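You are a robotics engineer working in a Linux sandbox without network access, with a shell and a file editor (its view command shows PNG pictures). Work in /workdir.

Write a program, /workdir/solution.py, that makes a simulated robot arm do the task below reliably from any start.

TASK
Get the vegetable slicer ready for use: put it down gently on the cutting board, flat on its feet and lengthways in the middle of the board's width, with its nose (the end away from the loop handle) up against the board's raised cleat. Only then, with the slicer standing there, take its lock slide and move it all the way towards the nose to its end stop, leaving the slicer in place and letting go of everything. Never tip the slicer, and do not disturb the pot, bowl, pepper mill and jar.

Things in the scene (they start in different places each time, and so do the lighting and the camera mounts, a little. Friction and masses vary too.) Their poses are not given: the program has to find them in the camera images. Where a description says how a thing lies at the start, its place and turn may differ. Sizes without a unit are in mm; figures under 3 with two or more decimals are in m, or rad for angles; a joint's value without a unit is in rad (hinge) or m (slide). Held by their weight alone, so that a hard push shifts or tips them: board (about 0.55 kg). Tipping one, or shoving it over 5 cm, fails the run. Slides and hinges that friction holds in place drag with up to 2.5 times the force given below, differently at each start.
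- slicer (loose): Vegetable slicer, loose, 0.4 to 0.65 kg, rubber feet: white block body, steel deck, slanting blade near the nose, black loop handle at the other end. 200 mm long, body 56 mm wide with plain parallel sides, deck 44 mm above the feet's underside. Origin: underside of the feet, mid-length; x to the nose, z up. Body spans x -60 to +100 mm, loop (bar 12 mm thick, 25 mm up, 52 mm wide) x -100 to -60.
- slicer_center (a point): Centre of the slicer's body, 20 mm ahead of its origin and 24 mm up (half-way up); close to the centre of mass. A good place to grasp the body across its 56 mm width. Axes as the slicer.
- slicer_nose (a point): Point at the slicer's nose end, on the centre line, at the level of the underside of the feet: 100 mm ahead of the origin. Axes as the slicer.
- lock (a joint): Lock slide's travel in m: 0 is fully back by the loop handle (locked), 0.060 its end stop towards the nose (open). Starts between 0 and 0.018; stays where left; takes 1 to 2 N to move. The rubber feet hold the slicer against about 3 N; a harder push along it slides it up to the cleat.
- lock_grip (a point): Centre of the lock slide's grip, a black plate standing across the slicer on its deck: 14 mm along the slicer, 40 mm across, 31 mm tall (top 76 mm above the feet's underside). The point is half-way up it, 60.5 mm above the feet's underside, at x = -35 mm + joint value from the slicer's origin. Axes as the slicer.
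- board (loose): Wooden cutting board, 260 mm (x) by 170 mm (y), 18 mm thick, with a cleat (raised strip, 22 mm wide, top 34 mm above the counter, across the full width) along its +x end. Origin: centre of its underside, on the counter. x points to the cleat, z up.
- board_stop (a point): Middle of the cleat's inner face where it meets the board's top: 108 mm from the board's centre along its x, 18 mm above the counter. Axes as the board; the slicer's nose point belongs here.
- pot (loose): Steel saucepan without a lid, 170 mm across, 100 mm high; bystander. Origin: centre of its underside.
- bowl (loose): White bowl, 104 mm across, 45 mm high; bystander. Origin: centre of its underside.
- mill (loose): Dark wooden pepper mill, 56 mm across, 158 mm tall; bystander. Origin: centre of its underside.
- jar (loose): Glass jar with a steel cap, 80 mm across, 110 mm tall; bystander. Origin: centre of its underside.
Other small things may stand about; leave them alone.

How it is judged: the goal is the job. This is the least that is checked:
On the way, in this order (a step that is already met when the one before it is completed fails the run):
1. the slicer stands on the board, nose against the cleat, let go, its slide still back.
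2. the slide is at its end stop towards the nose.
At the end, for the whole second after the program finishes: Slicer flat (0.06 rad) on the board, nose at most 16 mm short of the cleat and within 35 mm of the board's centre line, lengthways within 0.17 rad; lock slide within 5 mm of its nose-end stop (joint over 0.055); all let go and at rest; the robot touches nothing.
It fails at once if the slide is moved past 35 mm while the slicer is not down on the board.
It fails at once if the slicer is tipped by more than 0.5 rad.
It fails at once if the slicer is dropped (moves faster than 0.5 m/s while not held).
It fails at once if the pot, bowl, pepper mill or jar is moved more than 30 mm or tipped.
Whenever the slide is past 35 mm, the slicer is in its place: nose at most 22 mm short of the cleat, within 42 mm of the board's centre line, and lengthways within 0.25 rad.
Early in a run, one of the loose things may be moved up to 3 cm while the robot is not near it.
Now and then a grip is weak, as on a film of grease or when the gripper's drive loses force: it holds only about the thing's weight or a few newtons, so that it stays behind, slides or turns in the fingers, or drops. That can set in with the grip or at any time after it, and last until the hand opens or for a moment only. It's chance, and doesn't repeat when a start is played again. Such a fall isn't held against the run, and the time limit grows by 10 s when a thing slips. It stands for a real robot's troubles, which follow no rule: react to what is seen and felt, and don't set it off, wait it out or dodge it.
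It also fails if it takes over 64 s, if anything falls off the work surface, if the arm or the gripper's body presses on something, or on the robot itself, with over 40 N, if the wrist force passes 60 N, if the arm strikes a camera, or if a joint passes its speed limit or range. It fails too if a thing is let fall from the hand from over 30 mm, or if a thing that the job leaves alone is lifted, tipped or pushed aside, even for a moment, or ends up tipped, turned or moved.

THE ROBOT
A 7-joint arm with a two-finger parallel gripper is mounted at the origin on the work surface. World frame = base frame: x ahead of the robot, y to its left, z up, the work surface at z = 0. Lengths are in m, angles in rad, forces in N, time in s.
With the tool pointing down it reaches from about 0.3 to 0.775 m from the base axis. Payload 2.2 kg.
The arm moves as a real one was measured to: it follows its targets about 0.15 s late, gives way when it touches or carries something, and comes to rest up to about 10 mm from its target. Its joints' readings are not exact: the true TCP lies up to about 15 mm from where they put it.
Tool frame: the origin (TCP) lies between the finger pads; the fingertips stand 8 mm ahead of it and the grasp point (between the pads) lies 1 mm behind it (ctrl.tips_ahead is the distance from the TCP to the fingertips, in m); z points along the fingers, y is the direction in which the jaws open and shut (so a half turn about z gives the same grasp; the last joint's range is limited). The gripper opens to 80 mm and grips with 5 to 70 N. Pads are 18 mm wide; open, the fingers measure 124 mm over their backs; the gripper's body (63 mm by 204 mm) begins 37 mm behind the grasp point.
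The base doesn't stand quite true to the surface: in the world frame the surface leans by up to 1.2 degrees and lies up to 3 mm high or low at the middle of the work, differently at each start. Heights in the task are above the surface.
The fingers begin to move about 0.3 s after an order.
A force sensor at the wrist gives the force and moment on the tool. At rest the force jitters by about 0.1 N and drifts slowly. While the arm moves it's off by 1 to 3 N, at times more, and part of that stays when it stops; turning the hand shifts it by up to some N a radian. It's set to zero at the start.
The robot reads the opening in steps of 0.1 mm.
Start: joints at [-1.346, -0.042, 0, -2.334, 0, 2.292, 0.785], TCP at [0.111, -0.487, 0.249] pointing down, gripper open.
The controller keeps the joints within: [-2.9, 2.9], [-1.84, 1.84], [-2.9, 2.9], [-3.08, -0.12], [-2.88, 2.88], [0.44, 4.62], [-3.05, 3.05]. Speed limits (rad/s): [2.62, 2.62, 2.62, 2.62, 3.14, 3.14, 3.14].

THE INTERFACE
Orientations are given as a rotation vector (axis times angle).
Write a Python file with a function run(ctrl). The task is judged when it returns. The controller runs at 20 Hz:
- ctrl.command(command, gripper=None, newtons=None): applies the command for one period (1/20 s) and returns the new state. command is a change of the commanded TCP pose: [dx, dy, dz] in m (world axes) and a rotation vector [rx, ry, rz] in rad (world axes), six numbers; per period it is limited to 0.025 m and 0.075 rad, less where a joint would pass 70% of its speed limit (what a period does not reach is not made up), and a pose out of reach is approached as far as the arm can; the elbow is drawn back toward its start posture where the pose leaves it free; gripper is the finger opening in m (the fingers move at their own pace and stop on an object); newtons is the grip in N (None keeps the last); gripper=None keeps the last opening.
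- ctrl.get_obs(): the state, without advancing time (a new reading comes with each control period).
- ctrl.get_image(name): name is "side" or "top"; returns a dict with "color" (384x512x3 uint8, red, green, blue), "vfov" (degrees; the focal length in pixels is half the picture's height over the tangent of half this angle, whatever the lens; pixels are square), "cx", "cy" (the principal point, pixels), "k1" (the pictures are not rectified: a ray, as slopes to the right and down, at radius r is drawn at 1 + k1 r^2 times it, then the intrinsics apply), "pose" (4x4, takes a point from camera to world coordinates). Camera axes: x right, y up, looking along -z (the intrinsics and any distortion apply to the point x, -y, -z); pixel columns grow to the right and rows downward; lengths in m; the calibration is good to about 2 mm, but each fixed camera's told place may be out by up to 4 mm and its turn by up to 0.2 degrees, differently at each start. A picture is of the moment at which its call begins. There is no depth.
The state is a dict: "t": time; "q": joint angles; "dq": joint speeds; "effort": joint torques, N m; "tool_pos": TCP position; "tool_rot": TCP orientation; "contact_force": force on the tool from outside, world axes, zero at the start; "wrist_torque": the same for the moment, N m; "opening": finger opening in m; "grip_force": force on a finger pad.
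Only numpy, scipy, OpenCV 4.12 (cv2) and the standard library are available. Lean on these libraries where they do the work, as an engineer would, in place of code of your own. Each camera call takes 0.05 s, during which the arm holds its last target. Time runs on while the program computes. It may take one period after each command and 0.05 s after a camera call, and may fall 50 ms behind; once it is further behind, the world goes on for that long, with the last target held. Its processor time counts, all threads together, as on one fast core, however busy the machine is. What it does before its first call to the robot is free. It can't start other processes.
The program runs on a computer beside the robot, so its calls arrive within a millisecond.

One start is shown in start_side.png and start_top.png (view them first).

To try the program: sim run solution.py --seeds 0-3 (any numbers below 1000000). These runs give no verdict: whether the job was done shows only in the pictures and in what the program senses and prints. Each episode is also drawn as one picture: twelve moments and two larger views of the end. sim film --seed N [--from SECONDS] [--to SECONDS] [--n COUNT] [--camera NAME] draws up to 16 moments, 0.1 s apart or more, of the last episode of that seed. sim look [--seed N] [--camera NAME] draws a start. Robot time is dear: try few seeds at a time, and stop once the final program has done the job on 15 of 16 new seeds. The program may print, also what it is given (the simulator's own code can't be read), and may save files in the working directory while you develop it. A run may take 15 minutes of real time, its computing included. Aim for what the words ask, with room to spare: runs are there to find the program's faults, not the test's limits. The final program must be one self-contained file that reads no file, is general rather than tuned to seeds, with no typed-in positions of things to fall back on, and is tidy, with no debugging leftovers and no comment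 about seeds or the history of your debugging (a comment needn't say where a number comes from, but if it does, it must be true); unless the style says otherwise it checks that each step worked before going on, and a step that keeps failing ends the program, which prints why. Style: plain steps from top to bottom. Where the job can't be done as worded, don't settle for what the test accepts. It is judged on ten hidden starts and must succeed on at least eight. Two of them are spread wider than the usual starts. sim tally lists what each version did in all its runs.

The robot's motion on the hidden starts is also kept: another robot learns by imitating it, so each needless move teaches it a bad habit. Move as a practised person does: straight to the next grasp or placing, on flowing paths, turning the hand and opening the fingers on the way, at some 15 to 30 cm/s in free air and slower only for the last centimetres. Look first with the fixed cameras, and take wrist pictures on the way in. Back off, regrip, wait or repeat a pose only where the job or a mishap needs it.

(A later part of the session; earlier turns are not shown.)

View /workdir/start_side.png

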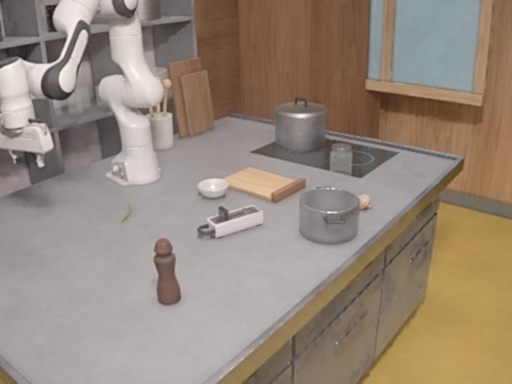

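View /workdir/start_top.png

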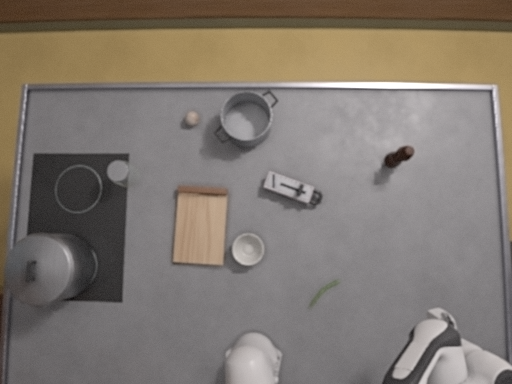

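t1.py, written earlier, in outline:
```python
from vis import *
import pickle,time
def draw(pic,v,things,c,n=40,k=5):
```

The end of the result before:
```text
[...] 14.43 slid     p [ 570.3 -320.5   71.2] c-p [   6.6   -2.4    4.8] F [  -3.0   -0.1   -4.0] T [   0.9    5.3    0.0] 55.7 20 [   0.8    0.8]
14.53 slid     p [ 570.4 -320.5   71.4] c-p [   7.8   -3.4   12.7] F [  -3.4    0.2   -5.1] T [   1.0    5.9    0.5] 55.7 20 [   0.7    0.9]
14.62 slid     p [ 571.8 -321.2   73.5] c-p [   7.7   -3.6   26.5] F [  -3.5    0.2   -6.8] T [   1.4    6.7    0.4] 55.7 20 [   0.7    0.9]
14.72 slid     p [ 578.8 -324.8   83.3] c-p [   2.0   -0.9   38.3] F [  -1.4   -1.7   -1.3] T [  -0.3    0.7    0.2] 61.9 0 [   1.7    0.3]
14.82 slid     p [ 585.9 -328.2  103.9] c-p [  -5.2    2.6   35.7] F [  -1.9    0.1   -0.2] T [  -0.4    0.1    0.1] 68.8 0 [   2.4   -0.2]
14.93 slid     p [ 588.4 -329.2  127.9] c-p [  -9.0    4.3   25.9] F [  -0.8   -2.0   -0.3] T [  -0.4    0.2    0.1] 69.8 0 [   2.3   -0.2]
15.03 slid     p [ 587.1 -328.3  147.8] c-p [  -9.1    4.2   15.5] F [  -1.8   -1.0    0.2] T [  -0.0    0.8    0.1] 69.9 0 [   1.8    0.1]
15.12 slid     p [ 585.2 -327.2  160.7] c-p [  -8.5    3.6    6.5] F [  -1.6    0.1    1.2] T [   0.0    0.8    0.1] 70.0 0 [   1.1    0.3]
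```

View /workdir/pics/film_30_0.png

```bash
cd /workdir; cat > pv.py <<'E'
from t1 import *
import sys
A=[]
for s in sys.argv[1:]:
  log,pics=pickle.load(open(f'data/r{s}.pkl','rb'))
  for n,o,p in pics[2:]:
    v=View(p);R=Rotation.from_rotvec(o['tool_rot']).as_matrix()
    u=v.project(o['tool_pos']+.02*Z).round()
    im=cv2.resize(cv2.getRectSubPix(p['color'],(121,121),tuple(u)),None,fx=4,fy=4,interpolation=cv2.INTER_CUBIC)
    cv2.putText(im,'%s %.2f'%(s,o['t']),(5,20),0,.7,(255,255,0),2);A.append(im)
sheet(A,4,'a')
E
python3 pv.py 0
```

View /workdir/pics/a.png

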